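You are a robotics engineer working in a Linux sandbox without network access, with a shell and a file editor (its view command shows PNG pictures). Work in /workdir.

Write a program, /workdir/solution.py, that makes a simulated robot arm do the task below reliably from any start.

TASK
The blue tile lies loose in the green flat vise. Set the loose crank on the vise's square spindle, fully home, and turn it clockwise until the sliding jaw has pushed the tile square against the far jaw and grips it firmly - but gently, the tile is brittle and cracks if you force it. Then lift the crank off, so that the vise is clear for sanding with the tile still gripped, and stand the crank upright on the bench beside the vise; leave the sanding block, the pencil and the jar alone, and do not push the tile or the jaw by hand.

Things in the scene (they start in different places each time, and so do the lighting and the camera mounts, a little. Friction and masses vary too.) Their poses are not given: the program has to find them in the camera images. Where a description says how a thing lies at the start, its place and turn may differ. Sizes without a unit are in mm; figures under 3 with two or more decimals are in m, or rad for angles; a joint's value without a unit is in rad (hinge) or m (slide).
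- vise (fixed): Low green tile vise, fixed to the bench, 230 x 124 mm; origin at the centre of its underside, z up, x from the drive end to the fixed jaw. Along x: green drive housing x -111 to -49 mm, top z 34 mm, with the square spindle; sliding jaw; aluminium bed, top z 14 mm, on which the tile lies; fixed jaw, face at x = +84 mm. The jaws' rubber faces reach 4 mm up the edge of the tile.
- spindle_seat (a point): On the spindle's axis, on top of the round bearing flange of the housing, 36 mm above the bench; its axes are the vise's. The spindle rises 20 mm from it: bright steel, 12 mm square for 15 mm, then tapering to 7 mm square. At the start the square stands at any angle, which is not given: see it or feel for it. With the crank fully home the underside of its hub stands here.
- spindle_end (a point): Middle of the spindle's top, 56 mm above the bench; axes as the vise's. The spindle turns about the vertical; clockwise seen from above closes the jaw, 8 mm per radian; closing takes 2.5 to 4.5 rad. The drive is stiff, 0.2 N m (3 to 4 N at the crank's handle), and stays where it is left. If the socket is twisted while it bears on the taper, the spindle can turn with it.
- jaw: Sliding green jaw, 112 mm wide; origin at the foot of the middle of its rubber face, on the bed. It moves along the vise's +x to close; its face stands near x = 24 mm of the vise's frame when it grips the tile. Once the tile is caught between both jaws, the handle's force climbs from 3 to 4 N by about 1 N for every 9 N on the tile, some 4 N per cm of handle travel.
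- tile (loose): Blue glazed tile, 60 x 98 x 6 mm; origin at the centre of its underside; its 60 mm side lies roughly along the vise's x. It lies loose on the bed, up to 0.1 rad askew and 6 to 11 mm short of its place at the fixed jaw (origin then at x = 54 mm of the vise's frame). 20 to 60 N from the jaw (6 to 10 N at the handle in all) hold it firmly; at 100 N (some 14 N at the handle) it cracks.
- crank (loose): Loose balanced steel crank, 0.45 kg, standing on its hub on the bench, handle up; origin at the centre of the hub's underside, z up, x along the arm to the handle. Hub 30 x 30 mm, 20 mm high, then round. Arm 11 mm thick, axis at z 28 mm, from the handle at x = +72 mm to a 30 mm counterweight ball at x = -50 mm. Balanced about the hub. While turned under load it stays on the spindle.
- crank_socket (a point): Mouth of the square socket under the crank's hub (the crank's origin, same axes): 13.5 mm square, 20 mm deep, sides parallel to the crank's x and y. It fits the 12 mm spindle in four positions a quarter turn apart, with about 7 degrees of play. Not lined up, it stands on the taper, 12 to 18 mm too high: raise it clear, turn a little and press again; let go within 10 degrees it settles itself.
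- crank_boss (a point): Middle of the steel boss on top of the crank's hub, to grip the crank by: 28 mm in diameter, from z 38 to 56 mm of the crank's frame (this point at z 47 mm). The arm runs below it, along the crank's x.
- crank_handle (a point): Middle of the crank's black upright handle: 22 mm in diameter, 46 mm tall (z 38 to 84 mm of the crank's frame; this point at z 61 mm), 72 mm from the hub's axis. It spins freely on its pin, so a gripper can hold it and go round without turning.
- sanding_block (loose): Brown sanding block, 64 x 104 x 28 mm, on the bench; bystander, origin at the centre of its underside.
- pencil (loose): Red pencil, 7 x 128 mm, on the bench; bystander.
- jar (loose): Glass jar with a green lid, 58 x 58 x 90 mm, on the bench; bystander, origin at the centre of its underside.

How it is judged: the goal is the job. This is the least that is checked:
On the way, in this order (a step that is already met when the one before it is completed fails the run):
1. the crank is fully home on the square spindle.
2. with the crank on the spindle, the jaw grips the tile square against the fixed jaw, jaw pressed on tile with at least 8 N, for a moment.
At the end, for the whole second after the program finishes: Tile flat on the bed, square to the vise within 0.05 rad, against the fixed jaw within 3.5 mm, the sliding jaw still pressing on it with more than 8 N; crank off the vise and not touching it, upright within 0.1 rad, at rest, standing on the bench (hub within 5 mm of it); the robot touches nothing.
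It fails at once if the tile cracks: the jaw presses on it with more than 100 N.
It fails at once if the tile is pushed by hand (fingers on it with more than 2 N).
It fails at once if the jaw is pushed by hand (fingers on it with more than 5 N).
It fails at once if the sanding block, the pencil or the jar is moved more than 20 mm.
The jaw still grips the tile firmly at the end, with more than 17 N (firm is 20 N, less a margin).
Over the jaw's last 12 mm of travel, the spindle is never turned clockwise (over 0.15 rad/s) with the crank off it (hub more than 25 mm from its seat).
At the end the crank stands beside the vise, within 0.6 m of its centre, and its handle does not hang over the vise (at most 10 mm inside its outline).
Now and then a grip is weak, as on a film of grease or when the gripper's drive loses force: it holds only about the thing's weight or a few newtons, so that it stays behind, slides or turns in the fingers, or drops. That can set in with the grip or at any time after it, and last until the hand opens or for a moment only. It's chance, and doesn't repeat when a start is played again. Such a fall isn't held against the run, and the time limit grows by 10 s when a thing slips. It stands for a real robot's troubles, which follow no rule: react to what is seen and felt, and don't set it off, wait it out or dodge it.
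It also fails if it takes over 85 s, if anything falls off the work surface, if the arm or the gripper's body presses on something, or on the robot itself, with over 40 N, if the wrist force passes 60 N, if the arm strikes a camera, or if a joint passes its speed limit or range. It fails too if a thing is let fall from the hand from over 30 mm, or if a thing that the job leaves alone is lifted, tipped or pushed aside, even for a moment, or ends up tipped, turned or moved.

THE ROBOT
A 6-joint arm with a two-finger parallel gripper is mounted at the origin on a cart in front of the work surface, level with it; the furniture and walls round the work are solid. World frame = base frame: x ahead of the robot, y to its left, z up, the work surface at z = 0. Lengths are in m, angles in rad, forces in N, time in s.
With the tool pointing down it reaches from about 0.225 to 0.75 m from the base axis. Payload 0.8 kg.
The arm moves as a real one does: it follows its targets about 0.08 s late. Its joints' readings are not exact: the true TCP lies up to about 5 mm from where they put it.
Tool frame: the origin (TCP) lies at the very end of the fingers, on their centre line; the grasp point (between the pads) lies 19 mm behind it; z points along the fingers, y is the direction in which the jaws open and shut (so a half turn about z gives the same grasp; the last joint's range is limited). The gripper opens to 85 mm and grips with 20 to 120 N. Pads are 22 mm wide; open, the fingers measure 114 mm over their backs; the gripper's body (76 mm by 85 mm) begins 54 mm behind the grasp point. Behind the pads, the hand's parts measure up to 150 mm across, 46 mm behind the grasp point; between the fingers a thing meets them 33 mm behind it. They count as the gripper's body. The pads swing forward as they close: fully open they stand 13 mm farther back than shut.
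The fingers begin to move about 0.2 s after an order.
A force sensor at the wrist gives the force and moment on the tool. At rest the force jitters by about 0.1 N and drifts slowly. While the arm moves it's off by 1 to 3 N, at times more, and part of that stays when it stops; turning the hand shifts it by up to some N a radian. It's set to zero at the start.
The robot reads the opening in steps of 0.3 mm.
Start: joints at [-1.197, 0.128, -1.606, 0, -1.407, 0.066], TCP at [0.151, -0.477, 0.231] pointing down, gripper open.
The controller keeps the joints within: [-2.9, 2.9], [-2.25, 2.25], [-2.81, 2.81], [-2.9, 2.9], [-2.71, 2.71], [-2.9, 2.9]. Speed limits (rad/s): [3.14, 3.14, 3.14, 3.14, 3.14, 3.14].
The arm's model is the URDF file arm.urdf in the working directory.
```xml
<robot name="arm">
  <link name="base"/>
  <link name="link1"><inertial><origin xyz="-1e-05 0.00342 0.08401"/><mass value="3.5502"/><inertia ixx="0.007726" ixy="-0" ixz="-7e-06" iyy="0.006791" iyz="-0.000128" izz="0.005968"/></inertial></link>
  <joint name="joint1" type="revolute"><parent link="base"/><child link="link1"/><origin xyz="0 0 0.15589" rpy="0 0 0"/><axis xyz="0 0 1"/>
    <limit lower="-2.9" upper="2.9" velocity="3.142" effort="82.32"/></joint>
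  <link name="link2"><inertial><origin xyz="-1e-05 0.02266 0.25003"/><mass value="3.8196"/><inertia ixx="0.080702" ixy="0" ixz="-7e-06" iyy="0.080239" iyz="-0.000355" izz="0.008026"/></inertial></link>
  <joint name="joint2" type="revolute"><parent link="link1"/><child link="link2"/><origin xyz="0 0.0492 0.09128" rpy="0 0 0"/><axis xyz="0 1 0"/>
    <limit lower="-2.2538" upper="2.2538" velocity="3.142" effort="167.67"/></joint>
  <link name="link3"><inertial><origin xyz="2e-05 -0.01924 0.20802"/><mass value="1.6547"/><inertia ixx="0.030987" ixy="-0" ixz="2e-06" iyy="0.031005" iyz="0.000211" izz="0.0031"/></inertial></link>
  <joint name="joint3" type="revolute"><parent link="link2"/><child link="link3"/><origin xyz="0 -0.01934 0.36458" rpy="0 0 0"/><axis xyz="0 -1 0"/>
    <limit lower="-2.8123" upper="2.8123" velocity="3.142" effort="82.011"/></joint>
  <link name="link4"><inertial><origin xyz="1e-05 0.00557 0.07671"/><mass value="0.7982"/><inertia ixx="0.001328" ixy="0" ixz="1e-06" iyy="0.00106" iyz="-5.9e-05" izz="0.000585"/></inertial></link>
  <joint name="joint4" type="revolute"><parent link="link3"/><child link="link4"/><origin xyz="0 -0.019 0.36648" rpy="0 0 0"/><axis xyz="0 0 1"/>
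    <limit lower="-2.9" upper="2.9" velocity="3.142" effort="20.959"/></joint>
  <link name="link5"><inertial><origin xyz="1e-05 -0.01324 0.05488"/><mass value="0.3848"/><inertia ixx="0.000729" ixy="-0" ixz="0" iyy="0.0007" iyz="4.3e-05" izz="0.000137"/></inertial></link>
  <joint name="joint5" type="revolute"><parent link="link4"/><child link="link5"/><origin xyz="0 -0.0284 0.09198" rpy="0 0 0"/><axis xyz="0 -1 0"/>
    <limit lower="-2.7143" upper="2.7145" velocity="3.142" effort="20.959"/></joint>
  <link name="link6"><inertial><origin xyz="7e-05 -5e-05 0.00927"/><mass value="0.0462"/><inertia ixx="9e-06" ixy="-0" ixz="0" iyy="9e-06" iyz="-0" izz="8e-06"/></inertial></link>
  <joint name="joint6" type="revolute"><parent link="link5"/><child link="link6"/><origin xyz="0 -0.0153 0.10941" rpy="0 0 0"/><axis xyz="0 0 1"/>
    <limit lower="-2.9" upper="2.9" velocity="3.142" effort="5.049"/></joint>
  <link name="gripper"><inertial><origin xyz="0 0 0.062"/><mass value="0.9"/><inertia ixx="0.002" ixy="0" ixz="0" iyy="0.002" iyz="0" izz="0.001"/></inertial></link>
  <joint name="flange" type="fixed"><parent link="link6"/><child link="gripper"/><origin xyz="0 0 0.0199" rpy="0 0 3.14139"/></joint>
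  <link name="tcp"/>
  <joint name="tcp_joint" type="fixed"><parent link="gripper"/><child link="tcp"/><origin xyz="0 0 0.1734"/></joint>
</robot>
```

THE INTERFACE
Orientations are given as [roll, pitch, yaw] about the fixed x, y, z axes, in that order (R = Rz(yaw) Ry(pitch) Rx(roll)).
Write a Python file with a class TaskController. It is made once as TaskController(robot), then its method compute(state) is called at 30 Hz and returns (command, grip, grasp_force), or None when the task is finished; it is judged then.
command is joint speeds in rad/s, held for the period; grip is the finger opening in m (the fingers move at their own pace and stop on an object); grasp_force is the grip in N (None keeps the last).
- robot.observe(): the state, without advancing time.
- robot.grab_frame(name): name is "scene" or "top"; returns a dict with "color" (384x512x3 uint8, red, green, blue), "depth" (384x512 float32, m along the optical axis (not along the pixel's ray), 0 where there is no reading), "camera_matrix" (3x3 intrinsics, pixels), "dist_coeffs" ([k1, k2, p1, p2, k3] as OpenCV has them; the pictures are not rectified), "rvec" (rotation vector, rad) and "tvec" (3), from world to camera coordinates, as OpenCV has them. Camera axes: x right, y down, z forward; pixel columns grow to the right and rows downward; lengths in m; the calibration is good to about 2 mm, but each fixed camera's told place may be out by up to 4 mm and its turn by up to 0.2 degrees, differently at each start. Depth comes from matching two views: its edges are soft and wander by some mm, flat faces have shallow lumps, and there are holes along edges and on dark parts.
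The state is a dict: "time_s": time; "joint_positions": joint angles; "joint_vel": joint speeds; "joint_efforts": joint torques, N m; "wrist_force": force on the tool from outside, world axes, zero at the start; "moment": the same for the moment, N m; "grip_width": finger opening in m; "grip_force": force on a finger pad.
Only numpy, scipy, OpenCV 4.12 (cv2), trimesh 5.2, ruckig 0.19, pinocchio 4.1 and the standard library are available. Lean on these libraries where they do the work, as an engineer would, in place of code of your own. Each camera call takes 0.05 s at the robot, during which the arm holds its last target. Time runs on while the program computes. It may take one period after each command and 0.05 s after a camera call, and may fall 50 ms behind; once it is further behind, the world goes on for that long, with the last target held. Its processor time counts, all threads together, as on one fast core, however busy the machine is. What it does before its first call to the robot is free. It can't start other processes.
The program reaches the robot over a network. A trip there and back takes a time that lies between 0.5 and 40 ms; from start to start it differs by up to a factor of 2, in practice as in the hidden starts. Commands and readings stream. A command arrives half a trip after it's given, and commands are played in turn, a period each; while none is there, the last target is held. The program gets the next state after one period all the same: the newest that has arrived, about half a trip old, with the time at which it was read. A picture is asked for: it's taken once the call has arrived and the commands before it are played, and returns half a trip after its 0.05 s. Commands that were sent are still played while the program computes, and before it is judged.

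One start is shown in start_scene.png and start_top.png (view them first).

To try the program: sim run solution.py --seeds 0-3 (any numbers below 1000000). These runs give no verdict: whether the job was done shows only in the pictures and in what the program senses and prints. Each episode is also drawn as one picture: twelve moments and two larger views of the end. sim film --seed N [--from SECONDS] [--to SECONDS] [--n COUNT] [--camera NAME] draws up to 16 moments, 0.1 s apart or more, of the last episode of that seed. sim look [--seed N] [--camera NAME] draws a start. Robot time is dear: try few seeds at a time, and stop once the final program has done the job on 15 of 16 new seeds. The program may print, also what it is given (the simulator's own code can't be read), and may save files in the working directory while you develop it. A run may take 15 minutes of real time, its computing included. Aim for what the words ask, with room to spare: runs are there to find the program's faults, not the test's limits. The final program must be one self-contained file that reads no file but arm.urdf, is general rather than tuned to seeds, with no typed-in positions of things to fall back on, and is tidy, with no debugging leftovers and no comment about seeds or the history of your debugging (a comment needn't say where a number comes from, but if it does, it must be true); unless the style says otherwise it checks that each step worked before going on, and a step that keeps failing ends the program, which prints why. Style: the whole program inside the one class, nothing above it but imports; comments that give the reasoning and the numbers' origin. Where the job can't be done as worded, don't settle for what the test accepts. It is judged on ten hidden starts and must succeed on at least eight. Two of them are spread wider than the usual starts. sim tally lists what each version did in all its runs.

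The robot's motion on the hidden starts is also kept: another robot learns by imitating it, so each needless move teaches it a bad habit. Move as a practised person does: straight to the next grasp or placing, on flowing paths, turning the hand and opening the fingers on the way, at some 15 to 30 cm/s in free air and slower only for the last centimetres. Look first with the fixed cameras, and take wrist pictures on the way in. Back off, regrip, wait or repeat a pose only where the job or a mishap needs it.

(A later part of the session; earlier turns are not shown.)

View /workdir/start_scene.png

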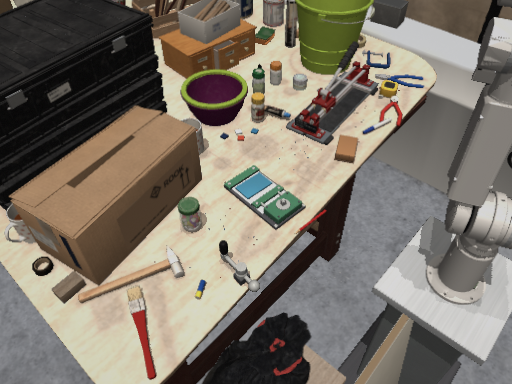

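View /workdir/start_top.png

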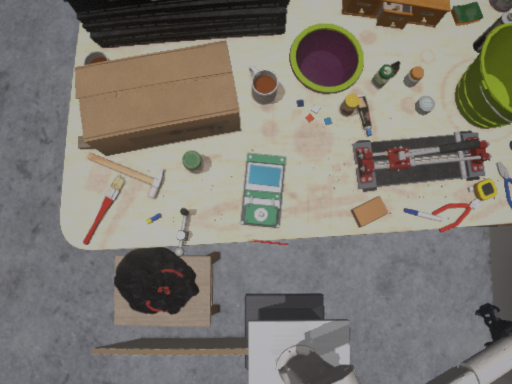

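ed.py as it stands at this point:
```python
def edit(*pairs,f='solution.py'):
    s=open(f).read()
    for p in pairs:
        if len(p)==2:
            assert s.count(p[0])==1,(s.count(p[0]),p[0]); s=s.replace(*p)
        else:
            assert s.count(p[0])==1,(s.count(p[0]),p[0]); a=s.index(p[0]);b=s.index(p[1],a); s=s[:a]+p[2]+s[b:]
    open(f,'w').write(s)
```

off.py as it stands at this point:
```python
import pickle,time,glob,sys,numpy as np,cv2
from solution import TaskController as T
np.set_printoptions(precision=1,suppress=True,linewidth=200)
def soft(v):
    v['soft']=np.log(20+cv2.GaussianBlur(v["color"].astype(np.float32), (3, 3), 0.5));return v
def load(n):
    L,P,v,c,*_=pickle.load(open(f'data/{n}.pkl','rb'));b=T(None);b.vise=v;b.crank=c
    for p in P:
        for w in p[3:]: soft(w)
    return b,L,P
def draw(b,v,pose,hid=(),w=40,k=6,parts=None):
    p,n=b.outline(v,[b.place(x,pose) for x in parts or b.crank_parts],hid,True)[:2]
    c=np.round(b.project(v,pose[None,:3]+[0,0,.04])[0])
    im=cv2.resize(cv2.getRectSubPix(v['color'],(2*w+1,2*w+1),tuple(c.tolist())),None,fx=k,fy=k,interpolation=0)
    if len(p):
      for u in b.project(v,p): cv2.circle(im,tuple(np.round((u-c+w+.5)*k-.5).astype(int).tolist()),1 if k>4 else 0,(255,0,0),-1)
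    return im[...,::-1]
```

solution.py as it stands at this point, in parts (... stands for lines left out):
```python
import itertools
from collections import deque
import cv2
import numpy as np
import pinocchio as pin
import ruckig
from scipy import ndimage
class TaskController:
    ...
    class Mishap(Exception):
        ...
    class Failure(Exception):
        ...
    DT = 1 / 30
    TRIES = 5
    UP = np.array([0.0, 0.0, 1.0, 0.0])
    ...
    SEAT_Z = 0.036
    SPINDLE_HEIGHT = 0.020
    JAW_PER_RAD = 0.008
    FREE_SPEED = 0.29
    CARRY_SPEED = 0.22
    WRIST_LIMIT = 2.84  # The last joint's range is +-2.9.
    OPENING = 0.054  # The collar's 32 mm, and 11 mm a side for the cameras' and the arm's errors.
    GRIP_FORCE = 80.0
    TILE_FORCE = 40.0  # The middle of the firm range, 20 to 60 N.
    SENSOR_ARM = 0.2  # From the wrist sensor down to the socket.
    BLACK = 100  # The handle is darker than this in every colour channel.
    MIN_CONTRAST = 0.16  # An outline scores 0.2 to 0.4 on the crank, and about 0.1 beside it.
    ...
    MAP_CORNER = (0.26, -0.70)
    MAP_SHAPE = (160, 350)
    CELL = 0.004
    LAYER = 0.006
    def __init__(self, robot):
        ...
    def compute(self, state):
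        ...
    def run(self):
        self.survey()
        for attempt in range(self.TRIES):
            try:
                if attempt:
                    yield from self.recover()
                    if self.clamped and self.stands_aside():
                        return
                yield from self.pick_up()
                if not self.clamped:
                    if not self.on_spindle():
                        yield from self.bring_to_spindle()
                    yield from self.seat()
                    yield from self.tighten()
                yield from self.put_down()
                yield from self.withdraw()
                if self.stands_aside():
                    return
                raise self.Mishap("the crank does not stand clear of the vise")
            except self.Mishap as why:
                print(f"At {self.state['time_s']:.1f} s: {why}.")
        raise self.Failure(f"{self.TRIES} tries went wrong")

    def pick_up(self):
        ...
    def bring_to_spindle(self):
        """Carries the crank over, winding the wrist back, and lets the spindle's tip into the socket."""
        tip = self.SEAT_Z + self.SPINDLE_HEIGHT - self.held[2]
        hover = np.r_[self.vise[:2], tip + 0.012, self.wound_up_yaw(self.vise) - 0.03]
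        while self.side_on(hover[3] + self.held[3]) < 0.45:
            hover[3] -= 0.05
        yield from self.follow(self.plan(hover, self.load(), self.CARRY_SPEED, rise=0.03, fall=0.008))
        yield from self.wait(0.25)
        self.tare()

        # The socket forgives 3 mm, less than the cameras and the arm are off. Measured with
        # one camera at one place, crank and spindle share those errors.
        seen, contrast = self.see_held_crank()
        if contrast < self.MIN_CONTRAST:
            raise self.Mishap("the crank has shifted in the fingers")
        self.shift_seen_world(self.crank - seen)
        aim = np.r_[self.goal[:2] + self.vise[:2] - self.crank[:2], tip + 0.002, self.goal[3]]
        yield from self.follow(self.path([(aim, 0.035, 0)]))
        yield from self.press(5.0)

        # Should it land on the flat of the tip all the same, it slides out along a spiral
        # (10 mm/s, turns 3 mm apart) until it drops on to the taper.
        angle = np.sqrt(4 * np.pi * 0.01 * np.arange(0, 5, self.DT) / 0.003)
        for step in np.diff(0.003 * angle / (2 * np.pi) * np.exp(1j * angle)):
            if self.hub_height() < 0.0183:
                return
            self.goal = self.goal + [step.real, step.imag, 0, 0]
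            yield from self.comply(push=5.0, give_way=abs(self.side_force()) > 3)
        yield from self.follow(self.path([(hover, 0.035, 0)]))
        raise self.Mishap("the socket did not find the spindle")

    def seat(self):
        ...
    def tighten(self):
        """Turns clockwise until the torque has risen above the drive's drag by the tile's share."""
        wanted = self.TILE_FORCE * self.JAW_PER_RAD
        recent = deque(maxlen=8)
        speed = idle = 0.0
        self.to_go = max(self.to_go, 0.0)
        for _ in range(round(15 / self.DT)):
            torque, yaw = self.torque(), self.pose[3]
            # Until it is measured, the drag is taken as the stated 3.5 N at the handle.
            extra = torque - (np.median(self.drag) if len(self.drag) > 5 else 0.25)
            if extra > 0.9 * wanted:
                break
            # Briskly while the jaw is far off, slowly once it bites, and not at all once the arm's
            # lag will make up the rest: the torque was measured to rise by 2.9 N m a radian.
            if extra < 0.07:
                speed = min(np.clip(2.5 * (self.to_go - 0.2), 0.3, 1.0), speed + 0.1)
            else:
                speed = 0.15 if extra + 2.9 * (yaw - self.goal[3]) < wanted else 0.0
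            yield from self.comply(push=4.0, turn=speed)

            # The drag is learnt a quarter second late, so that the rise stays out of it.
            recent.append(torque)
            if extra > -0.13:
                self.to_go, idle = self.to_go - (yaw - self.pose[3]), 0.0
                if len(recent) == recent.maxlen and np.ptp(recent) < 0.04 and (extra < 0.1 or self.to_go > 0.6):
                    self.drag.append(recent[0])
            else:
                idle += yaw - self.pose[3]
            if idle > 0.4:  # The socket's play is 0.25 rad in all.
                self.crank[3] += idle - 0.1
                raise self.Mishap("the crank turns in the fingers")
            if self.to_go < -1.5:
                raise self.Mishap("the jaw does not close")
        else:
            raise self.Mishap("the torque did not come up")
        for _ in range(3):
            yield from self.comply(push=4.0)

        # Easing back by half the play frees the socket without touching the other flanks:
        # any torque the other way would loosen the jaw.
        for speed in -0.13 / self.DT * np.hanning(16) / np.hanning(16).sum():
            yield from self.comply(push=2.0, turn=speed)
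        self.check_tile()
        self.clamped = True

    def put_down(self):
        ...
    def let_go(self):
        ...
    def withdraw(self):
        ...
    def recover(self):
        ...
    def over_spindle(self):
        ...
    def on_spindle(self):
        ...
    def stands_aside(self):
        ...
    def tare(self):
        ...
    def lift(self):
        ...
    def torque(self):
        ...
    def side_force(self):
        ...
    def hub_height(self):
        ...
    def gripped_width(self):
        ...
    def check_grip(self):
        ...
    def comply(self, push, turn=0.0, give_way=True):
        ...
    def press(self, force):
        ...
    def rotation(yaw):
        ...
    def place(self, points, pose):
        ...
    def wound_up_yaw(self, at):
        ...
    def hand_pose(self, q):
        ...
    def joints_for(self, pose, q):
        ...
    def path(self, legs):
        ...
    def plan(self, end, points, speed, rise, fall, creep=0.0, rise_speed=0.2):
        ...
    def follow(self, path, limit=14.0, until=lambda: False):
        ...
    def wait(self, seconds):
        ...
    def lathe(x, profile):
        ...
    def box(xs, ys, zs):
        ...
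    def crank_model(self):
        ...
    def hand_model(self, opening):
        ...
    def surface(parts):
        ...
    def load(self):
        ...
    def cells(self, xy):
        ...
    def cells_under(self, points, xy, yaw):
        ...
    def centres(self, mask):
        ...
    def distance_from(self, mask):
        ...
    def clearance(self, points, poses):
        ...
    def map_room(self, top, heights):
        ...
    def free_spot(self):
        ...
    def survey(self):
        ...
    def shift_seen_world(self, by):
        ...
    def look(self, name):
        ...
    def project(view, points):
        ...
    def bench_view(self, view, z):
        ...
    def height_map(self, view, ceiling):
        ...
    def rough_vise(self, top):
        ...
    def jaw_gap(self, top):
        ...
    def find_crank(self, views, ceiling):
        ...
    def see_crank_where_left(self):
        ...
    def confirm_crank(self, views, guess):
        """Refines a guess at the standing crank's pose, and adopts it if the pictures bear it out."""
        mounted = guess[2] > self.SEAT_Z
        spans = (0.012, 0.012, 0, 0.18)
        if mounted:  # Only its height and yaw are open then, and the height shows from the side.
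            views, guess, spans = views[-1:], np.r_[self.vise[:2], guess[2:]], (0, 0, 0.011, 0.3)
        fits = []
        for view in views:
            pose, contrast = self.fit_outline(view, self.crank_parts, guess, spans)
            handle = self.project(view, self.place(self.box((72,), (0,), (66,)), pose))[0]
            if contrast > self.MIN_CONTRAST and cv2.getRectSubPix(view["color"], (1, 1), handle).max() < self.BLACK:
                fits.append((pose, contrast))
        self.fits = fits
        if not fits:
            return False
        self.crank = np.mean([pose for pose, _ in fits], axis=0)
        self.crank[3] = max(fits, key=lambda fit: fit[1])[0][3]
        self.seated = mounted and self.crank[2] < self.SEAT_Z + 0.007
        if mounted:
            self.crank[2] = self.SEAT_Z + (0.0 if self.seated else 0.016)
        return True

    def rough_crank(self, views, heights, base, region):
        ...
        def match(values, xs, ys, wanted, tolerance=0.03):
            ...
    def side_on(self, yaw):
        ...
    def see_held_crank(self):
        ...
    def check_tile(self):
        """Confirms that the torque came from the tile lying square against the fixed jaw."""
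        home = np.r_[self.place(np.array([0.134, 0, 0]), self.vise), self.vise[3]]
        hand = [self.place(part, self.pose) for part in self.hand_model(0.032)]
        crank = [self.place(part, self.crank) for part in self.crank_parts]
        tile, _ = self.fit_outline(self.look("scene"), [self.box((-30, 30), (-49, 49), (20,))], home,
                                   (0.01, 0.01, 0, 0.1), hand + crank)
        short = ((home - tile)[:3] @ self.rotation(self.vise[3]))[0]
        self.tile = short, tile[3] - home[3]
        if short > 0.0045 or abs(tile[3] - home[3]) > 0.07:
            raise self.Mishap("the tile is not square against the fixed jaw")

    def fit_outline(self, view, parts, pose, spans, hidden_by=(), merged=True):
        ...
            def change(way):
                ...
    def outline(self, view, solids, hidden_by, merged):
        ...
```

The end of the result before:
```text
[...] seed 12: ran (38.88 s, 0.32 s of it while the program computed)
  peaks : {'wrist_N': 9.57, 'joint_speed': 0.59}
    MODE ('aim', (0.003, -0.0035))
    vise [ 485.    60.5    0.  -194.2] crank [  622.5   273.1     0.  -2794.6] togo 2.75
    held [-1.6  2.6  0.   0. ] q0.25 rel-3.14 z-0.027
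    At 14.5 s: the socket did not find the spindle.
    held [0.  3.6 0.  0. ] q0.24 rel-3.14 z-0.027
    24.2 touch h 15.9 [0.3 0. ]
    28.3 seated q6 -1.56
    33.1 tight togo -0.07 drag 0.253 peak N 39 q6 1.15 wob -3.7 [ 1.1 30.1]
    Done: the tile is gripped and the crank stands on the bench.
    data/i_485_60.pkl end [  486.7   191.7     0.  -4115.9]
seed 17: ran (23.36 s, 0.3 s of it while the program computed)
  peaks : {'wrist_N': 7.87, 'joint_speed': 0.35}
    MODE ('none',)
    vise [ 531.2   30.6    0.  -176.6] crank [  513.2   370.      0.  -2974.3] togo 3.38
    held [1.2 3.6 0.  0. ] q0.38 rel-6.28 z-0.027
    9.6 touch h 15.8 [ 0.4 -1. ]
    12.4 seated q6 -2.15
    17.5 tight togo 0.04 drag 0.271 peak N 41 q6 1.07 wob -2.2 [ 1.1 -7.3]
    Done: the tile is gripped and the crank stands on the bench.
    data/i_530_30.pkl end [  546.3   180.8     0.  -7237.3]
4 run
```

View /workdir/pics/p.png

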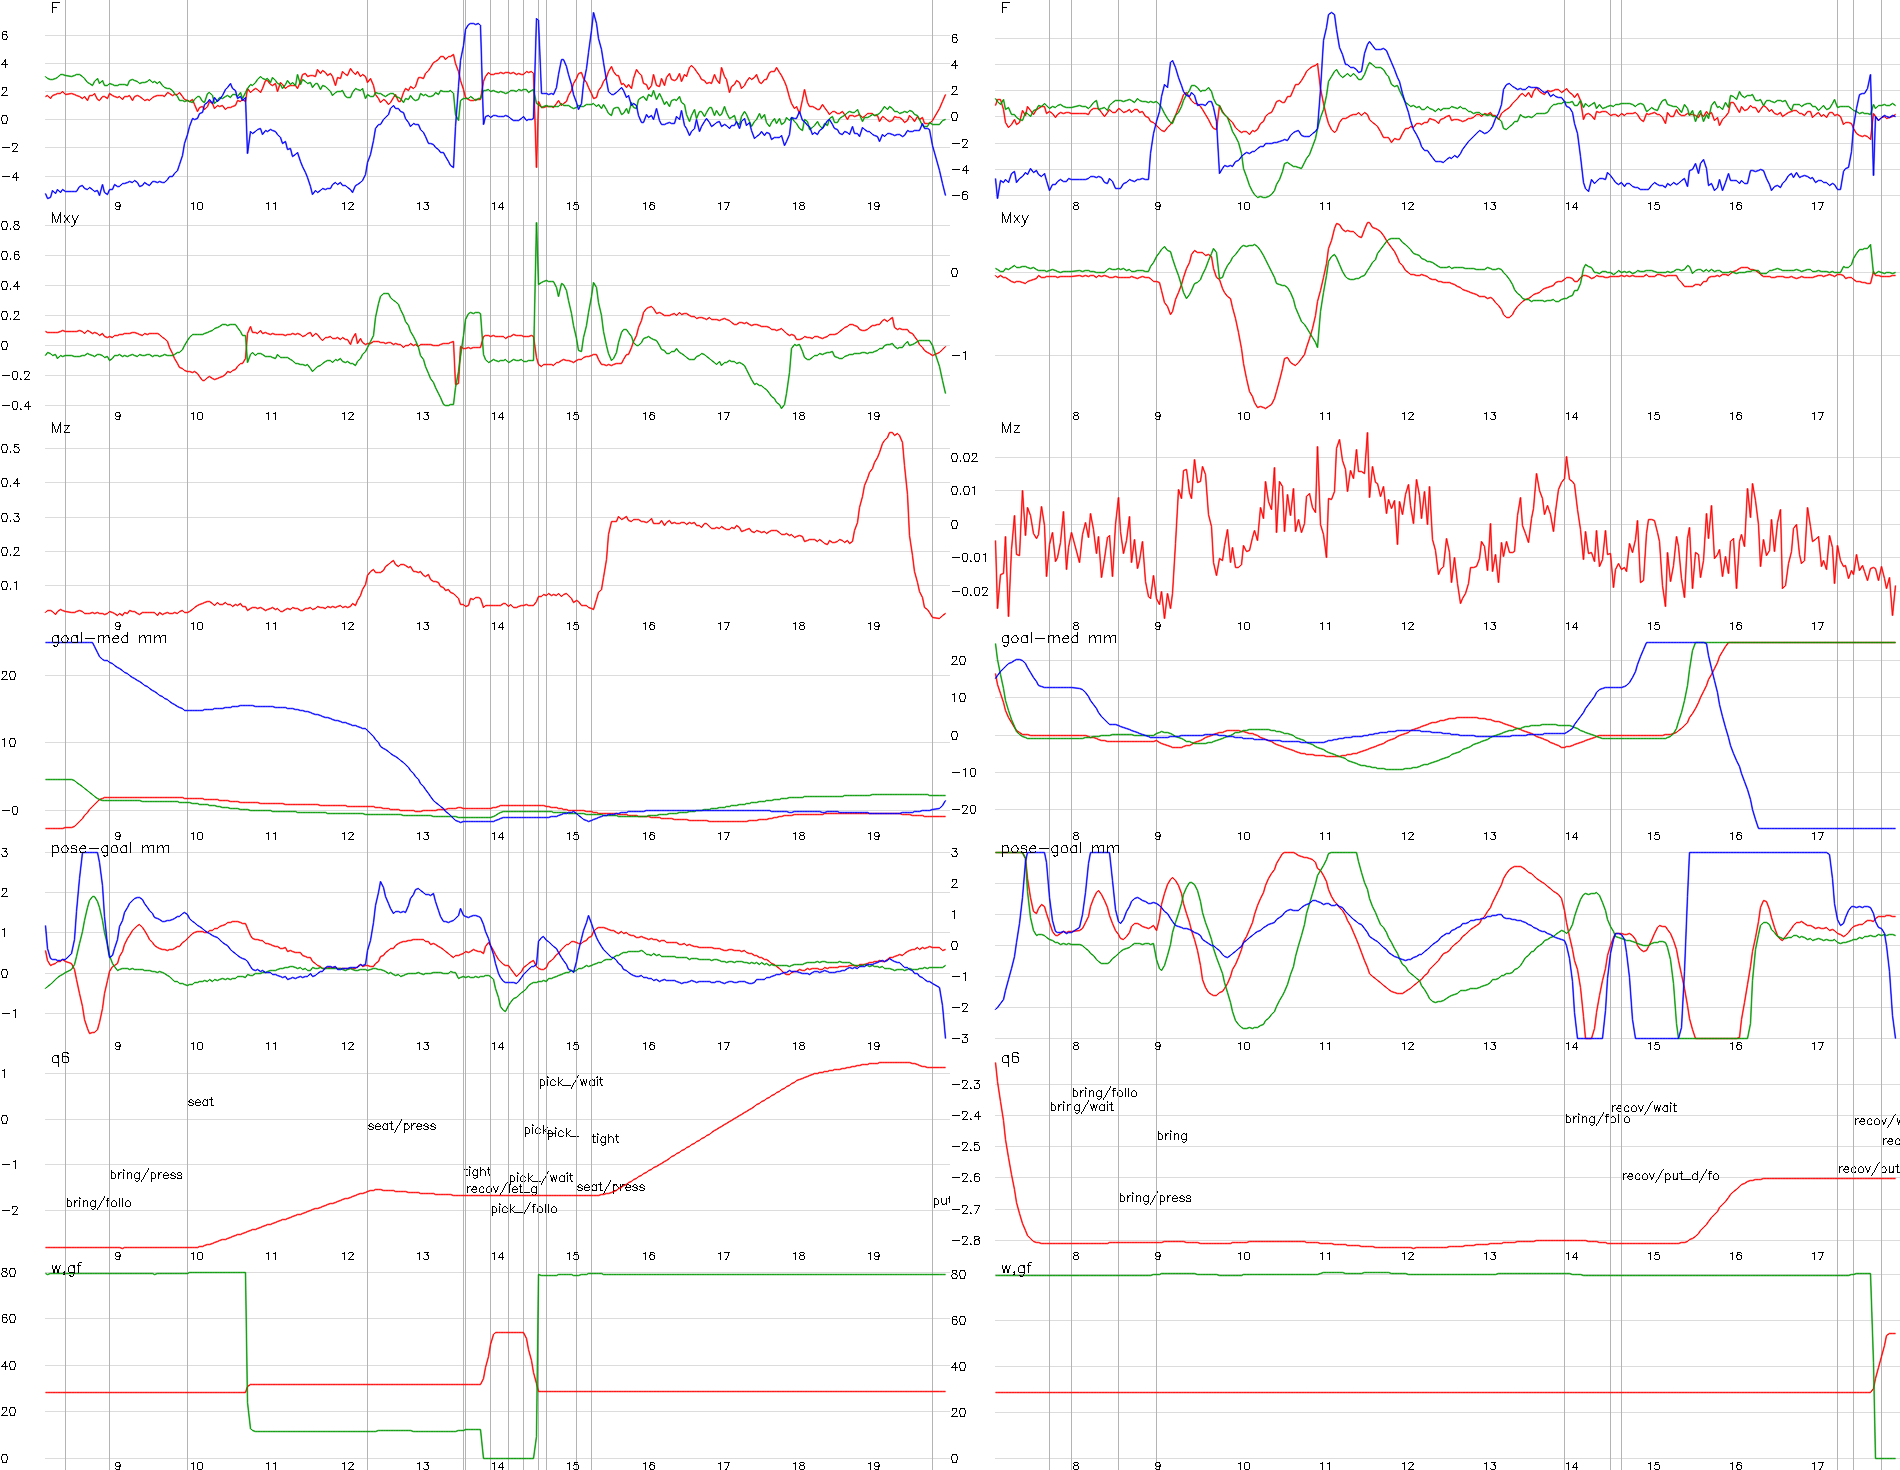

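```bash
cd /workdir; python - <<'E'
from ed import edit
edit(
('''            yield from self.comply(push=5.0, give_way=abs(self.side_force()) > 3)
''','''            yield from self.comply(push=5.0, give_way=False)
            if abs(self.side_force()) > 2 + 0.6 * self.lift():  # More than friction: the socket has caught.
                yield from self.press(7.0)
'''),
('''                print(f"At {self.state['time_s']:.1f} s: {why}.")
''','''                print(f"At {self.state['time_s']:.1f} s: {why}.")
                if self.over_spindle():  # A jolt there may have loosened the jaw.
                    self.clamped = False
'''))
E
cat > t10.py <<'E'
from off import *
for f in sorted(sum([glob.glob(a) for a in sys.argv[1:]],[])):
    L=pickle.load(open(f,'rb'))[0];k=[i for i in range(len(L)-40) if L[i]['tag']=='tight' and L[i+1]['tag'].startswith('put')]
    if not k: continue
    k=k[-1];m=np.array([l['moment'] for l in L[k-18:k+36]]);m-=m[-10:].mean(0)
    s=np.convolve(m[:,2],np.ones(3)/3,'valid')
    print(f[5:-4].ljust(11),'min %.3f side %.1f'%(s.min(),np.abs(m[18:,:2]).max()*5),np.round(s[:39:3]*100).astype(int))
E
python t10.py 'data/r_*' 'data/i_*'
```

```text
i_460_65    min -0.004 side 3.6 [54 55 52 31 15  7  3  2  3  2  1  0  0]
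i_470_-10   min -0.009 side 3.5 [53 55 52 29 11  3  1  0  0  1  0 -1 -1]
i_485_60    min -0.007 side 3.1 [56 56 53 30 12  3  0 -1  0  0  1  1  0]
i_515_-40   min -0.010 side 1.7 [55 56 54 30  9  4  2  2  1  0  0  0 -1]
i_520_50    min -0.007 side 2.3 [54 56 54 32 11  5  2  2  2  1  0  0  0]
i_525_80    min -0.009 side 1.9 [56 56 53 31 14  6  3  3  4  1  1 -1  0]
i_530_30    min -0.014 side 3.1 [54 55 53 30 12  4  0 -1 -1  0  0  0 -1]
i_565_15    min -0.010 side 4.2 [53 54 50 27 11  4  1  2  2  2  2 -1 -1]
i_575_105   min -0.004 side 4.6 [54 56 53 30 13  6  4  4  4  5  3  0  0]
i_590_55    min -0.005 side 2.9 [53 54 52 30 13  5  2  1  2  2  1  0  0]
r_445_185   min -0.002 side 2.7 [55 56 53 29 11  5  2  2  4  4  3  0  1]
r_460_65    min -0.007 side 2.5 [55 55 52 31 15  6  2  2  3  2  1  0  0]
r_470_-10   min -0.006 side 3.0 [55 55 53 29 11  4  1  0  2  2  1  0  0]
r_485_60    min -0.008 side 3.5 [54 54 51 28 10  4  1  1  2  2  1  0  1]
r_515_-40   min -0.011 side 2.1 [55 55 53 30  8  2 -1  0  0  0 -1 -1  1]
r_520_50    min -0.003 side 1.8 [56 57 54 30 10  5  3  3  2  2  1  0  0]
r_525_80    min -0.011 side 3.3 [54 55 51 27 12  5  2  1  2  1  0  0  0]
r_555_145   min -0.007 side 3.1 [55 54 51 29 12  5  1  0  0  2  1  1  1]
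r_565_15    min -0.006 side 4.2 [55 56 51 27 12  5  2  2  2  3  2 -1  0]
r_590_55    min -0.003 side 3.2 [57 57 55 33 14  6  3  2  3  3  1  0  0]
```

```bash
cd /workdir; python - <<'E'
from ed import edit
edit(("        self.fits = fits\n",""),("        self.tile = short, tile[3] - home[3]\n",""),
('''        # Easing back by half the play''','''            yield from self.comply(push=2.0''','''        # Easing back by 0.12 rad takes off nearly all the torque, yet is under half the socket's
        # play: any torque the other way would loosen the jaw.
        for speed in -0.12 / self.DT * np.hanning(16) / np.hanning(16).sum():
'''))
edit(("    def inject(s,state,out): return out\n","""    def inject(s,state,out): return out
    def fit_outline(s,v,parts,pose,spans,*a,**k):
        r=super().fit_outline(v,parts,pose,spans,*a,**k); s.q=r[1]
        if s.last.startswith('tigh'): s.tile=(((pose-r[0])[:3]@s.rotation(pose[3]))[0],r[0][3]-pose[3])
        return r
"""),("print(name,'end',s.crank*1e3)","print(name,'end',s.crank*1e3,'q%.2f'%s.q)"),f='wrap.txt')
E
mkdir data/r1; mv data/r_* data/r1; cat solution.py wrap.txt > dev.py; sim run dev.py --seeds 100-115 | grep -v "drawn\|printed" | sed 's/(forces smoothed.*limit)//'; sed -n 85,330p solution.py
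```

```text
seed 100: ran (27.07 s, 0.33 s of it while the program computed)
  peaks : {'wrist_N': 11.28, 'joint_speed': 0.5}
    vise [ 490.3  106.     0.  -277. ] crank [  519.1   302.9     0.  -1273. ] togo 3.12
    At 5.5 s: the crank slid in the fingers.
    held [-1.6 -2.6  0.   0. ] q0.35 rel-3.14 z-0.027
    12.6 touch h 16.1 [ 0.5 -0.2]
    16.2 seated q6 -1.73
    21.3 tight togo -0.03 drag 0.199 peak N 41 q6 1.33 wob -0.1 [ 1.1 31.4]
    Done: the tile is gripped and the crank stands on the bench.
    data/r_490_105.pkl end [  519.2   -33.8     0.  -3706.2] q0.33
seed 101: ran (28.12 s, 0.33 s of it while the program computed)
  peaks : {'wrist_N': 7.31, 'joint_speed': 0.31}
    vise [574.2  38.7   0.   50.5] crank [ 441.8  398.5    0.  2881.9] togo 2.75
    At 5.7 s: the grip went weak.
    held [4.2 4.1 0.  0. ] q0.38 rel0.15 z-0.027
    13.7 touch h 15.8 [ 0.7 -0.5]
    18.1 seated q6 -1.58
    22.4 tight togo 0.07 drag 0.180 peak N 41 q6 1.00 wob -2.9 [ 1.1 -6.1]
    Done: the tile is gripped and the crank stands on the bench.
    data/r_575_40.pkl end [ 555.7  -84.4    0.  -736.2] q0.28
seed 102: ran (23.4 s, 0.35 s of it while the program computed)
  peaks : {'wrist_N': 10.53, 'joint_speed': 0.39}
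    vise [ 575.9  139.9    0.  -124.8] crank [ 437.4  221.     0.  -764.2] togo 2.69
    held [3.1 6.2 0.  0. ] q0.32 rel-3.14 z-0.028
    9.2 touch h 15.0 [0.5 0.5]
    13.2 seated q6 -1.38
    17.7 tight togo 0.01 drag 0.229 peak N 41 q6 1.20 wob -3.8 [ 1.6 -9.9]
    Done: the tile is gripped and the crank stands on the bench.
    data/r_575_140.pkl end [  536.7    12.4     0.  -4051.7] q0.29
seed 103: ran (22.67 s, 0.33 s of it while the program computed)
  peaks : {'wrist_N': 11.03, 'joint_speed': 0.34}
    vise [442.4  44.3   0.  216.4] crank [ 432.6  250.     0.  3059.5] togo 3.00
    held [1.2 4.  0.  0. ] q0.38 rel-0.00 z-0.028
    9.2 touch h 15.4 [ 0.8 -0.1]
    11.6 seated q6 -2.30
    16.9 tight togo -0.13 drag 0.161 peak N 41 q6 0.73 wob -1.8 [ 0.2 -3.3]
    Done: the tile is gripped and the crank stands on the bench.
    data/r_440_45.pkl end [ 519.6  -77.6    0.  -579.9] q0.30
seed 104: ran (23.32 s, 0.33 s of it while the program computed)
  peaks : {'wrist_N': 6.92, 'joint_speed': 0.31}
    vise [ 540.5  162.3    0.  -224.6] crank [ 519.5  357.2    0.  2728.1] togo 3.25
    held [2.1 2.6 0.  0. ] q0.38 rel-0.00 z-0.027
    9.0 touch h 16.2 [ 0.6 -0.2]
    12.6 seated q6 -1.75
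    17.6 tight togo 0.03 drag 0.211 peak N 40 q6 1.35 wob -6.3 [0.3 2.7]
    Done: the tile is gripped and the crank stands on the bench.
    data/r_540_160.pkl end [  505.6    31.1     0.  -1016.3] q0.33
seed 105: ran (23.62 s, 0.36 s of it while the program computed)
  peaks : {'wrist_N': 10.11, 'joint_speed': 0.35}
    vise [544.9 182.3   0.   -4.8] crank [458.5 322.    0.  138.1] togo 3.25
    held [-0.5  5.2  0.   0. ] q0.28 rel-3.14 z-0.028
    9.5 touch h 16.5 [0.6 0.3]
    12.8 seated q6 -2.01
    17.9 tight togo -0.01 drag 0.123 peak N 39 q6 1.16 wob 0.9 [0.  3.3]
    Done: the tile is gripped and the crank stands on the bench.
    data/r_545_180.pkl end [  536.9    44.7     0.  -3926.4] q0.25
seed 106: ran (23.29 s, 0.32 s of it while the program computed)
  peaks : {'wrist_N': 10.57, 'joint_speed': 0.57}
    vise [513.1 -20.5   0.  -24. ] crank [  530.4   355.2     0.  -2779.1] togo 3.44
    held [-1.6  1.1  0.   0. ] q0.24 rel-3.14 z-0.027
    11.1 touch h 0.1 [-0.3 -0.6]
    11.2 seated q6 -2.82
    17.5 tight togo -0.29 drag 0.298 peak N 39 q6 0.83 wob 0.9 [  0.  -23.3]
    Done: the tile is gripped and the crank stands on the bench.
    data/r_515_-20.pkl end [  540.    114.8     0.  -3952.1] q0.29
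seed 107: ran (24.65 s, 0.3 s of it while the program computed)
  peaks : {'wrist_N': 7.55, 'joint_speed': 0.6}
    vise [496.9 -53.2   0.  146.2] crank [  622.2   223.2     0.  -2602.7] togo 3.94
    held [1.6 1.4 0.  0. ] q0.29 rel-3.14 z-0.027
    9.1 touch h 16.3 [0.  0.1]
    13.0 seated q6 -1.68
    18.8 tight togo -0.01 drag 0.153 peak N 41 q6 2.17 wob -1.4 [  1.3 -12.7]
    Done: the tile is gripped and the crank stands on the bench.
    data/r_495_-55.pkl end [  473.9   104.1     0.  -4859.7] q0.32
seed 108: ran (38.09 s, 0.32 s of it while the program computed)
  peaks : {'wrist_N': 14.0, 'joint_speed': 0.57}
    vise [555.4 197.2   0.  -95.9] crank [  483.    273.2     0.  -2022.7] togo 3.62
    held [-8.9  1.7  0.   0. ] q0.19 rel-3.14 z-0.027
    At 15.3 s: the socket did not find the spindle.
    held [-2.6 -2.1  0.   0. ] q0.25 rel-3.14 z-0.027
    24.7 touch h 15.8 [ 0.7 -0.2]
    27.2 seated q6 -2.18
    32.4 tight togo 0.08 drag 0.253 peak N 40 q6 1.29 wob 7.6 [ 1.9 41.3]
    Done: the tile is gripped and the crank stands on the bench.
    data/r_555_195.pkl end [  562.2    62.1     0.  -4019.6] q0.30
seed 109: ran (23.35 s, 0.33 s of it while the program computed)
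  peaks : {'wrist_N': 7.73, 'joint_speed': 0.36}
    vise [ 518.1  220.8    0.  -104.7] crank [527.6 397.4   0.  379.1] togo 3.38
    held [-1.5  1.4  0.   0. ] q0.29 rel-3.14 z-0.027
    9.1 touch h 16.9 [ 0.1 -0.3]
    12.4 seated q6 -1.98
    17.6 tight togo 0.01 drag 0.196 peak N 41 q6 1.29 wob -4.3 [ 1.6 29.9]
    Done: the tile is gripped and the crank stands on the bench.
    data/r_520_220.pkl end [  505.3    87.9     0.  -4039.2] q0.28
seed 110: ran (25.31 s, 0.32 s of it while the program computed)
  peaks : {'wrist_N': 10.52, 'joint_speed': 0.34}
    vise [554.1  84.7   0.   -4.8] crank [ 459.   271.2    0.  2354.1] togo 4.06
    held [0.5 2.1 0.  0. ] q0.34 rel-0.00 z-0.028
    8.8 touch h 15.1 [ 0.8 -0.2]
    13.6 seated q6 -1.42
    19.5 tight togo -0.01 drag 0.183 peak N 43 q6 2.55 wob -5.3 [0.  7.3]
    Done: the tile is gripped and the crank stands on the bench.
    data/r_555_85.pkl end [  615.5   -41.9     0.  -2329.2] q0.28
seed 111: ran (22.82 s, 0.33 s of it while the program computed)
  peaks : {'wrist_N': 10.44, 'joint_speed': 0.58}
    vise [537.4 105.8   0.   89.5] crank [  432.4   233.      0.  -2847.2] togo 3.56
    held [-4.2  0.5  0.   0. ] q0.28 rel-3.14 z-0.027
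    10.6 touch h 0.1 [-0.1  0.3]
    10.7 seated q6 -2.81
    17.1 tight togo -0.27 drag 0.227 peak N 39 q6 0.95 wob 2.0 [ 0.1 12.7]
    Done: the tile is gripped and the crank stands on the bench.
    data/r_535_105.pkl end [  558.8   -37.8     0.  -3822.1] q0.31
seed 112: ran (22.94 s, 0.34 s of it while the program computed)
  peaks : {'wrist_N': 8.58, 'joint_speed': 0.62}
    vise [ 546.2  118.6    0.  -291.9] crank [ 516.3  298.4    0.  1462.3] togo 3.69
    held [3.7 4.1 0.  0. ] q0.36 rel-0.00 z-0.027
    9.1 touch h 15.3 [0.5 0.2]
    11.6 seated q6 -2.30
    17.2 tight togo -0.04 drag 0.237 peak N 41 q6 1.33 wob -2.7 [  0.7 -22. ]
    Done: the tile is gripped and the crank stands on the bench.
    data/r_545_120.pkl end [  520.8   -24.4     0.  -1070.1] q0.30
seed 113: ran (31.83 s, 0.33 s of it while the program computed)
  peaks : {'wrist_N': 9.12, 'joint_speed': 0.39}
    vise [508.4 -70.3   0.   66.3] crank [ 564.6  344.3    0.  2481.5] togo 4.12
    held [6.2 2.1 0.  0. ] q0.34 rel0.30 z-0.042
    10.1 touch h 15.7 [ 0.6 -0.5]
    At 17.1 s: the crank would not go home.
    20.7 touch h -0.0 [ 2.8 -0.5]
    20.8 seated q6 -1.52
    26.1 tight togo 0.57 drag 0.369 peak N 52 q6 2.23 wob -2.3 [  0.8 -23.3]
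    Done: the tile is gripped and the crank stands on the bench.
    data/r_510_-70.pkl end [  507.7    82.      0.  -2301.3] q0.28
seed 114: ran (22.17 s, 0.28 s of it while the program computed)
  peaks : {'wrist_N': 9.08, 'joint_speed': 0.61}
    vise [562.4 -14.3   0.  117.9] crank [  493.6   202.4     0.  -2656.1] togo 2.94
    held [-7.4  6.2  0.   0. ] q0.32 rel-3.14 z-0.027
    9.0 touch h 16.0 [ 0.3 -0.1]
    12.0 seated q6 -2.05
    16.4 tight togo 0.10 drag 0.268 peak N 39 q6 0.69 wob 2.6 [ 1.2 -9.4]
    Done: the tile is gripped and the crank stands on the bench.
    data/r_560_-15.pkl end [  574.    102.9     0.  -3316.9] q0.28
seed 115: ran (24.12 s, 0.3 s of it while the program computed)
  peaks : {'wrist_N': 7.54, 'joint_speed': 0.39}
    vise [531.1  32.3   0.  191.9] crank [ 534.   193.9    0.  2219.7] togo 3.88
    held [ 1.  -0.5  0.   0. ] q0.33 rel-0.00 z-0.027
    8.5 touch h 15.5 [0.7 0.3]
    12.7 seated q6 -1.50
    18.3 tight togo 0.01 drag 0.251 peak N 40 q6 2.28 wob -1.0 [ 0.7 31.4]
    Done: the tile is gripped and the crank stands on the bench.
    data/r_530_30.pkl end [  556.7   -98.4     0.  -2164.1] q0.28
16 run
        step = np.clip(q, self.model.lowerPositionLimit + 0.02, self.model.upperPositionLimit - 0.02) - self.q_sent
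        step /= max(1.0, np.abs(step).max() / (2.6 * self.DT))  # The joints' limit is 3.14 rad/s.
        self.q_sent = self.q_sent + step
        return step / self.DT, self.opening, self.GRIP_FORCE

    # ------------------------------------------------------------------ the job

    def run(self):
        self.survey()
        for attempt in range(self.TRIES):
            try:
                if attempt:
                    yield from self.recover()
                    if self.clamped and self.stands_aside():
                        return
                yield from self.pick_up()
                if not self.clamped:
                    if not self.on_spindle():
                        yield from self.bring_to_spindle()
                    yield from self.seat()
                    yield from self.tighten()
                yield from self.put_down()
                yield from self.withdraw()
                if self.stands_aside():
                    return
                raise self.Mishap("the crank does not stand clear of the vise")
            except self.Mishap as why:
                print(f"At {self.state['time_s']:.1f} s: {why}.")
                if self.over_spindle():  # A jolt there may have loosened the jaw.
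                    self.clamped = False
        raise self.Failure(f"{self.TRIES} tries went wrong")

    def pick_up(self):
        """Grips the crank from above, the fingers as nearly across its arm as the room allows."""
        crank = self.crank
        hand = self.surface(self.hand_model(self.OPENING))
        wound = self.wound_up_yaw(crank)
        # On the spindle, the wrist must be left room for the rest of the turn, as far as it has it.
        to_turn = 0.0
        if self.on_spindle() and not self.clamped:
            to_turn = min(self.to_go + (0.6 if self.seated else 1.8), 4.2)
        wanted = self.goal[3] if self.clamped or self.on_spindle() else wound - np.pi / 2
        # Round boss and collar, the fingertips leave the crank's arm 0.45 rad either way.
        # On the boss alone they pass over it, which helps beside a tall neighbour.
        grips = [*((0.026, skew) for skew in np.linspace(-0.45, 0.45, 7)),
                 *((0.041, skew) for skew in np.linspace(-0.9, 0.9, 7))]
        choices = []
        for (z, skew), half_turns in itertools.product(grips, range(-4, 5)):
            grasp = crank + [0, 0, z, skew + half_turns * np.pi]
            room = grasp[3] - (wound - 2 * self.WRIST_LIMIT)
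            if 0 <= room <= 2 * self.WRIST_LIMIT:
                gap = min(self.clearance(hand, grasp[None])[0], 0.018)
                cost = abs(skew) + 40 * z + 0.4 * abs(grasp[3] - wanted) + 3 * max(to_turn - room, 0) - 300 * gap
                if not self.clamped and not self.on_spindle():
                    cost += 2.5 * max(0.7 - self.side_on(self.wound_up_yaw(self.vise) - skew), 0)
                choices.append((cost, tuple(grasp)))
        grasp = np.array(min(choices)[1])

        self.opening = self.OPENING
        if np.all(np.abs(grasp - self.goal)[[0, 1, 3]] < [0.012, 0.012, 1.2]):
            yield from self.follow(self.path([(grasp, self.FREE_SPEED, 0)]))
        else:
            # The fingertips come in 20 mm above the handle, and straight down the rest.
            above = crank[2] + 0.104
            yield from self.follow(self.plan(grasp, hand, self.FREE_SPEED,
                                             rise=max(above - self.goal[2], 0), fall=above - grasp[2]))

        self.opening = 0.0
        yield from self.wait(0.2)  # The fingers have not begun to move, so the hand is still free.
        self.tare()
        for _ in range(30):
            if self.state["grip_force"] > 0.7 * self.GRIP_FORCE:
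                break
            yield
        yield from self.wait(0.1)
        self.held_width = self.gripped_width()
        if not 0.024 < self.held_width < 0.037:
            raise self.Mishap("the fingers missed the boss")
        self.held, self.picked_at = np.r_[0, 0, (crank - self.pose)[2:]], crank
        self.zero[2] -= 0.45 * 9.81  # From here on, no force means that the crank hangs in the hand.
        self.check_grip()
        if self.on_spindle():  # There the fingers cannot centre it, so the hand gives way.
            for _ in range(12):
                yield from self.comply(push=4.0)

    def bring_to_spindle(self):
        """Carries the crank over, winding the wrist back, and lets the spindle's tip into the socket."""
        tip = self.SEAT_Z + self.SPINDLE_HEIGHT - self.held[2]
        hover = np.r_[self.vise[:2], tip + 0.012, self.wound_up_yaw(self.vise) - 0.03]
        while self.side_on(hover[3] + self.held[3]) < 0.45:
            hover[3] -= 0.05
        yield from self.follow(self.plan(hover, self.load(), self.CARRY_SPEED, rise=0.03, fall=0.008))
        yield from self.wait(0.25)
        self.tare()

        # The socket forgives 3 mm, less than the cameras and the arm are off. Measured with
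        # one camera at one place, crank and spindle share those errors.
        seen, contrast = self.see_held_crank()
        if contrast < self.MIN_CONTRAST:
            raise self.Mishap("the crank has shifted in the fingers")
        self.shift_seen_world(self.crank - seen)
        aim = np.r_[self.goal[:2] + self.vise[:2] - self.crank[:2], tip + 0.002, self.goal[3]]
        yield from self.follow(self.path([(aim, 0.035, 0)]))
        yield from self.press(5.0)

        # Should it land on the flat of the tip all the same, it slides out along a spiral
        # (10 mm/s, turns 3 mm apart) until it drops on to the taper.
        angle = np.sqrt(4 * np.pi * 0.01 * np.arange(0, 5, self.DT) / 0.003)
        for step in np.diff(0.003 * angle / (2 * np.pi) * np.exp(1j * angle)):
            if self.hub_height() < 0.0183:
                return
            self.goal = self.goal + [step.real, step.imag, 0, 0]
            yield from self.comply(push=5.0, give_way=False)
            if abs(self.side_force()) > 2 + 0.6 * self.lift():  # More than friction: the socket has caught.
                yield from self.press(7.0)
        yield from self.follow(self.path([(hover, 0.035, 0)]))
        raise self.Mishap("the socket did not find the spindle")

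    def seat(self):
        """Twists the crank lightly on the taper until the squares line up, and presses it home."""
        for _ in range(4):
            start = self.goal[3]
            # About 5 N is too little to drag the spindle along. The crank sinks, or meets
            # a torque, within a quarter turn.
            for tick in itertools.count(1):
                if self.hub_height() < 0.0115 or self.torque() > 0.1 or start - self.goal[3] > 1.7:
                    break
                yield from self.comply(push=5.0, turn=min(0.1 * tick, 0.55))
            yield from self.press(11.0)
            if self.hub_height() < 0.003:
                self.held[2] = self.SEAT_Z - self.pose[2]
                self.seated = True
                return
            yield from self.follow(self.path([(self.goal + 0.002 * self.UP, 0.03, 0),
                                              (self.goal + [0, 0, 0.002, -0.15], 0.1, 0.3)]), limit=25)
            yield from self.press(5.0)
        raise self.Mishap("the crank would not go home")

    def tighten(self):
        """Turns clockwise until the torque has risen above the drive's drag by the tile's share."""
        wanted = self.TILE_FORCE * self.JAW_PER_RAD
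        recent = deque(maxlen=8)
        speed = idle = 0.0
        self.to_go = max(self.to_go, 0.0)
        for _ in range(round(15 / self.DT)):
            torque, yaw = self.torque(), self.pose[3]
            # Until it is measured, the drag is taken as the stated 3.5 N at the handle.
            extra = torque - (np.median(self.drag) if len(self.drag) > 5 else 0.25)
            if extra > 0.9 * wanted:
                break
            # Briskly while the jaw is far off, slowly once it bites, and not at all once the arm's
            # lag will make up the rest: the torque was measured to rise by 2.9 N m a radian.
            if extra < 0.07:
                speed = min(np.clip(2.5 * (self.to_go - 0.2), 0.3, 1.0), speed + 0.1)
            else:
                speed = 0.15 if extra + 2.9 * (yaw - self.goal[3]) < wanted else 0.0
            yield from self.comply(push=4.0, turn=speed)

            # The drag is learnt a quarter second late, so that the rise stays out of it.
            recent.append(torque)
            if extra > -0.13:
                self.to_go, idle = self.to_go - (yaw - self.pose[3]), 0.0
                if len(recent) == recent.maxlen and np.ptp(recent) < 0.04 and (extra < 0.1 or self.to_go > 0.6):
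                    self.drag.append(recent[0])
            else:
                idle += yaw - self.pose[3]
            if idle > 0.4:  # The socket's play is 0.25 rad in all.
                self.crank[3] += idle - 0.1
                raise self.Mishap("the crank turns in the fingers")
            if self.to_go < -1.5:
                raise self.Mishap("the jaw does not close")
        else:
            raise self.Mishap("the torque did not come up")
        for _ in range(3):
            yield from self.comply(push=4.0)

        # Easing back by 0.12 rad takes off nearly all the torque, yet is under half the socket's
        # play: any torque the other way would loosen the jaw.
        for speed in -0.12 / self.DT * np.hanning(16) / np.hanning(16).sum():
            yield from self.comply(push=2.0, turn=speed)
        self.check_tile()
        self.clamped = True

    def put_down(self):
        """Stands the held crank on the nearest free piece of bench."""
        if self.picked_at[2] == 0 and np.linalg.norm((self.crank - self.picked_at)[:2]) < 0.015:
            path = self.path([(self.goal + self.picked_at - self.crank, 0.03, 0)])
        else:
            # The last 20 mm are slow, in case the crank has slid down in the fingers.
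            path = self.plan(self.free_spot(), self.load(), self.CARRY_SPEED, rise=0.04 if self.over_spindle() else 0.0,
                             fall=0.045, creep=0.02, rise_speed=0.06)
        self.seated = False
        yield from self.follow(path, until=lambda: self.crank[2] < 0.03 and self.lift() > 7)
        self.goal[2] = max(self.goal[2], self.pose[2] - 0.001)
        for _ in range(90):
            if self.lift() > 4:
                self.crank[2] = 0.0
                return
            self.goal[2] -= 0.006 * self.DT
            yield
            self.check_grip()
        raise self.Mishap("the crank did not meet the bench")

    def let_go(self):
        self.held, self.opening = None, self.OPENING
        for _ in range(30):
            if self.state["grip_width"] > self.OPENING - 0.01:
                return
            yield
        raise self.Failure("the fingers do not open")

    def withdraw(self):
        """Lets go, raises the hand clear of the crank and looks where that is."""
        yield from self.let_go()
        clear = np.r_[self.goal[:2], max(self.goal[2], min(self.crank[2], 0.055) + 0.14), self.goal[3]]
        yield from self.follow(self.path([(clear, self.FREE_SPEED, 0)]), limit=25)
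        yield from self.wait(0.1)
        if not self.see_crank_where_left():
            # A search takes both cameras: the arm swings to the right and draws in, out of their way.
            bearing = np.arctan2(clear[1], clear[0]) - 0.55
            aside = np.array([0.4 * np.cos(bearing), 0.4 * np.sin(bearing), 0.21, clear[3] - 0.55])
            yield from self.follow(self.path([(aside, self.FREE_SPEED, 0)]))
            yield from self.wait(0.1)
            self.find_crank([self.look("top"), self.look("scene")], 0.18)

    def recover(self):
        """Gets to an open hand and a crank that stands at a known place."""
        if self.held is not None and self.state["grip_width"] > 0.02:
            if self.seated:
                # Home on the spindle it is safe, and the hand knows its place better than the cameras.
                self.shift_seen_world(self.crank - self.vise)
                self.crank[2] = self.SEAT_Z
                yield from self.let_go()
                return
            self.held_width = None  # Any hold will do for setting it down.
            try:
                yield from self.wait(0.15)
                hangs = self.lift() < 3.0
                if hangs and self.crank[2] > 0.003 and not self.on_spindle():
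                    yield from self.put_down()
            except self.Mishap as why:
                print(f"Then {why}.")
        yield from self.withdraw()

    def over_spindle(self):
        return np.linalg.norm(self.crank[:2] - self.vise[:2]) < 0.018
```

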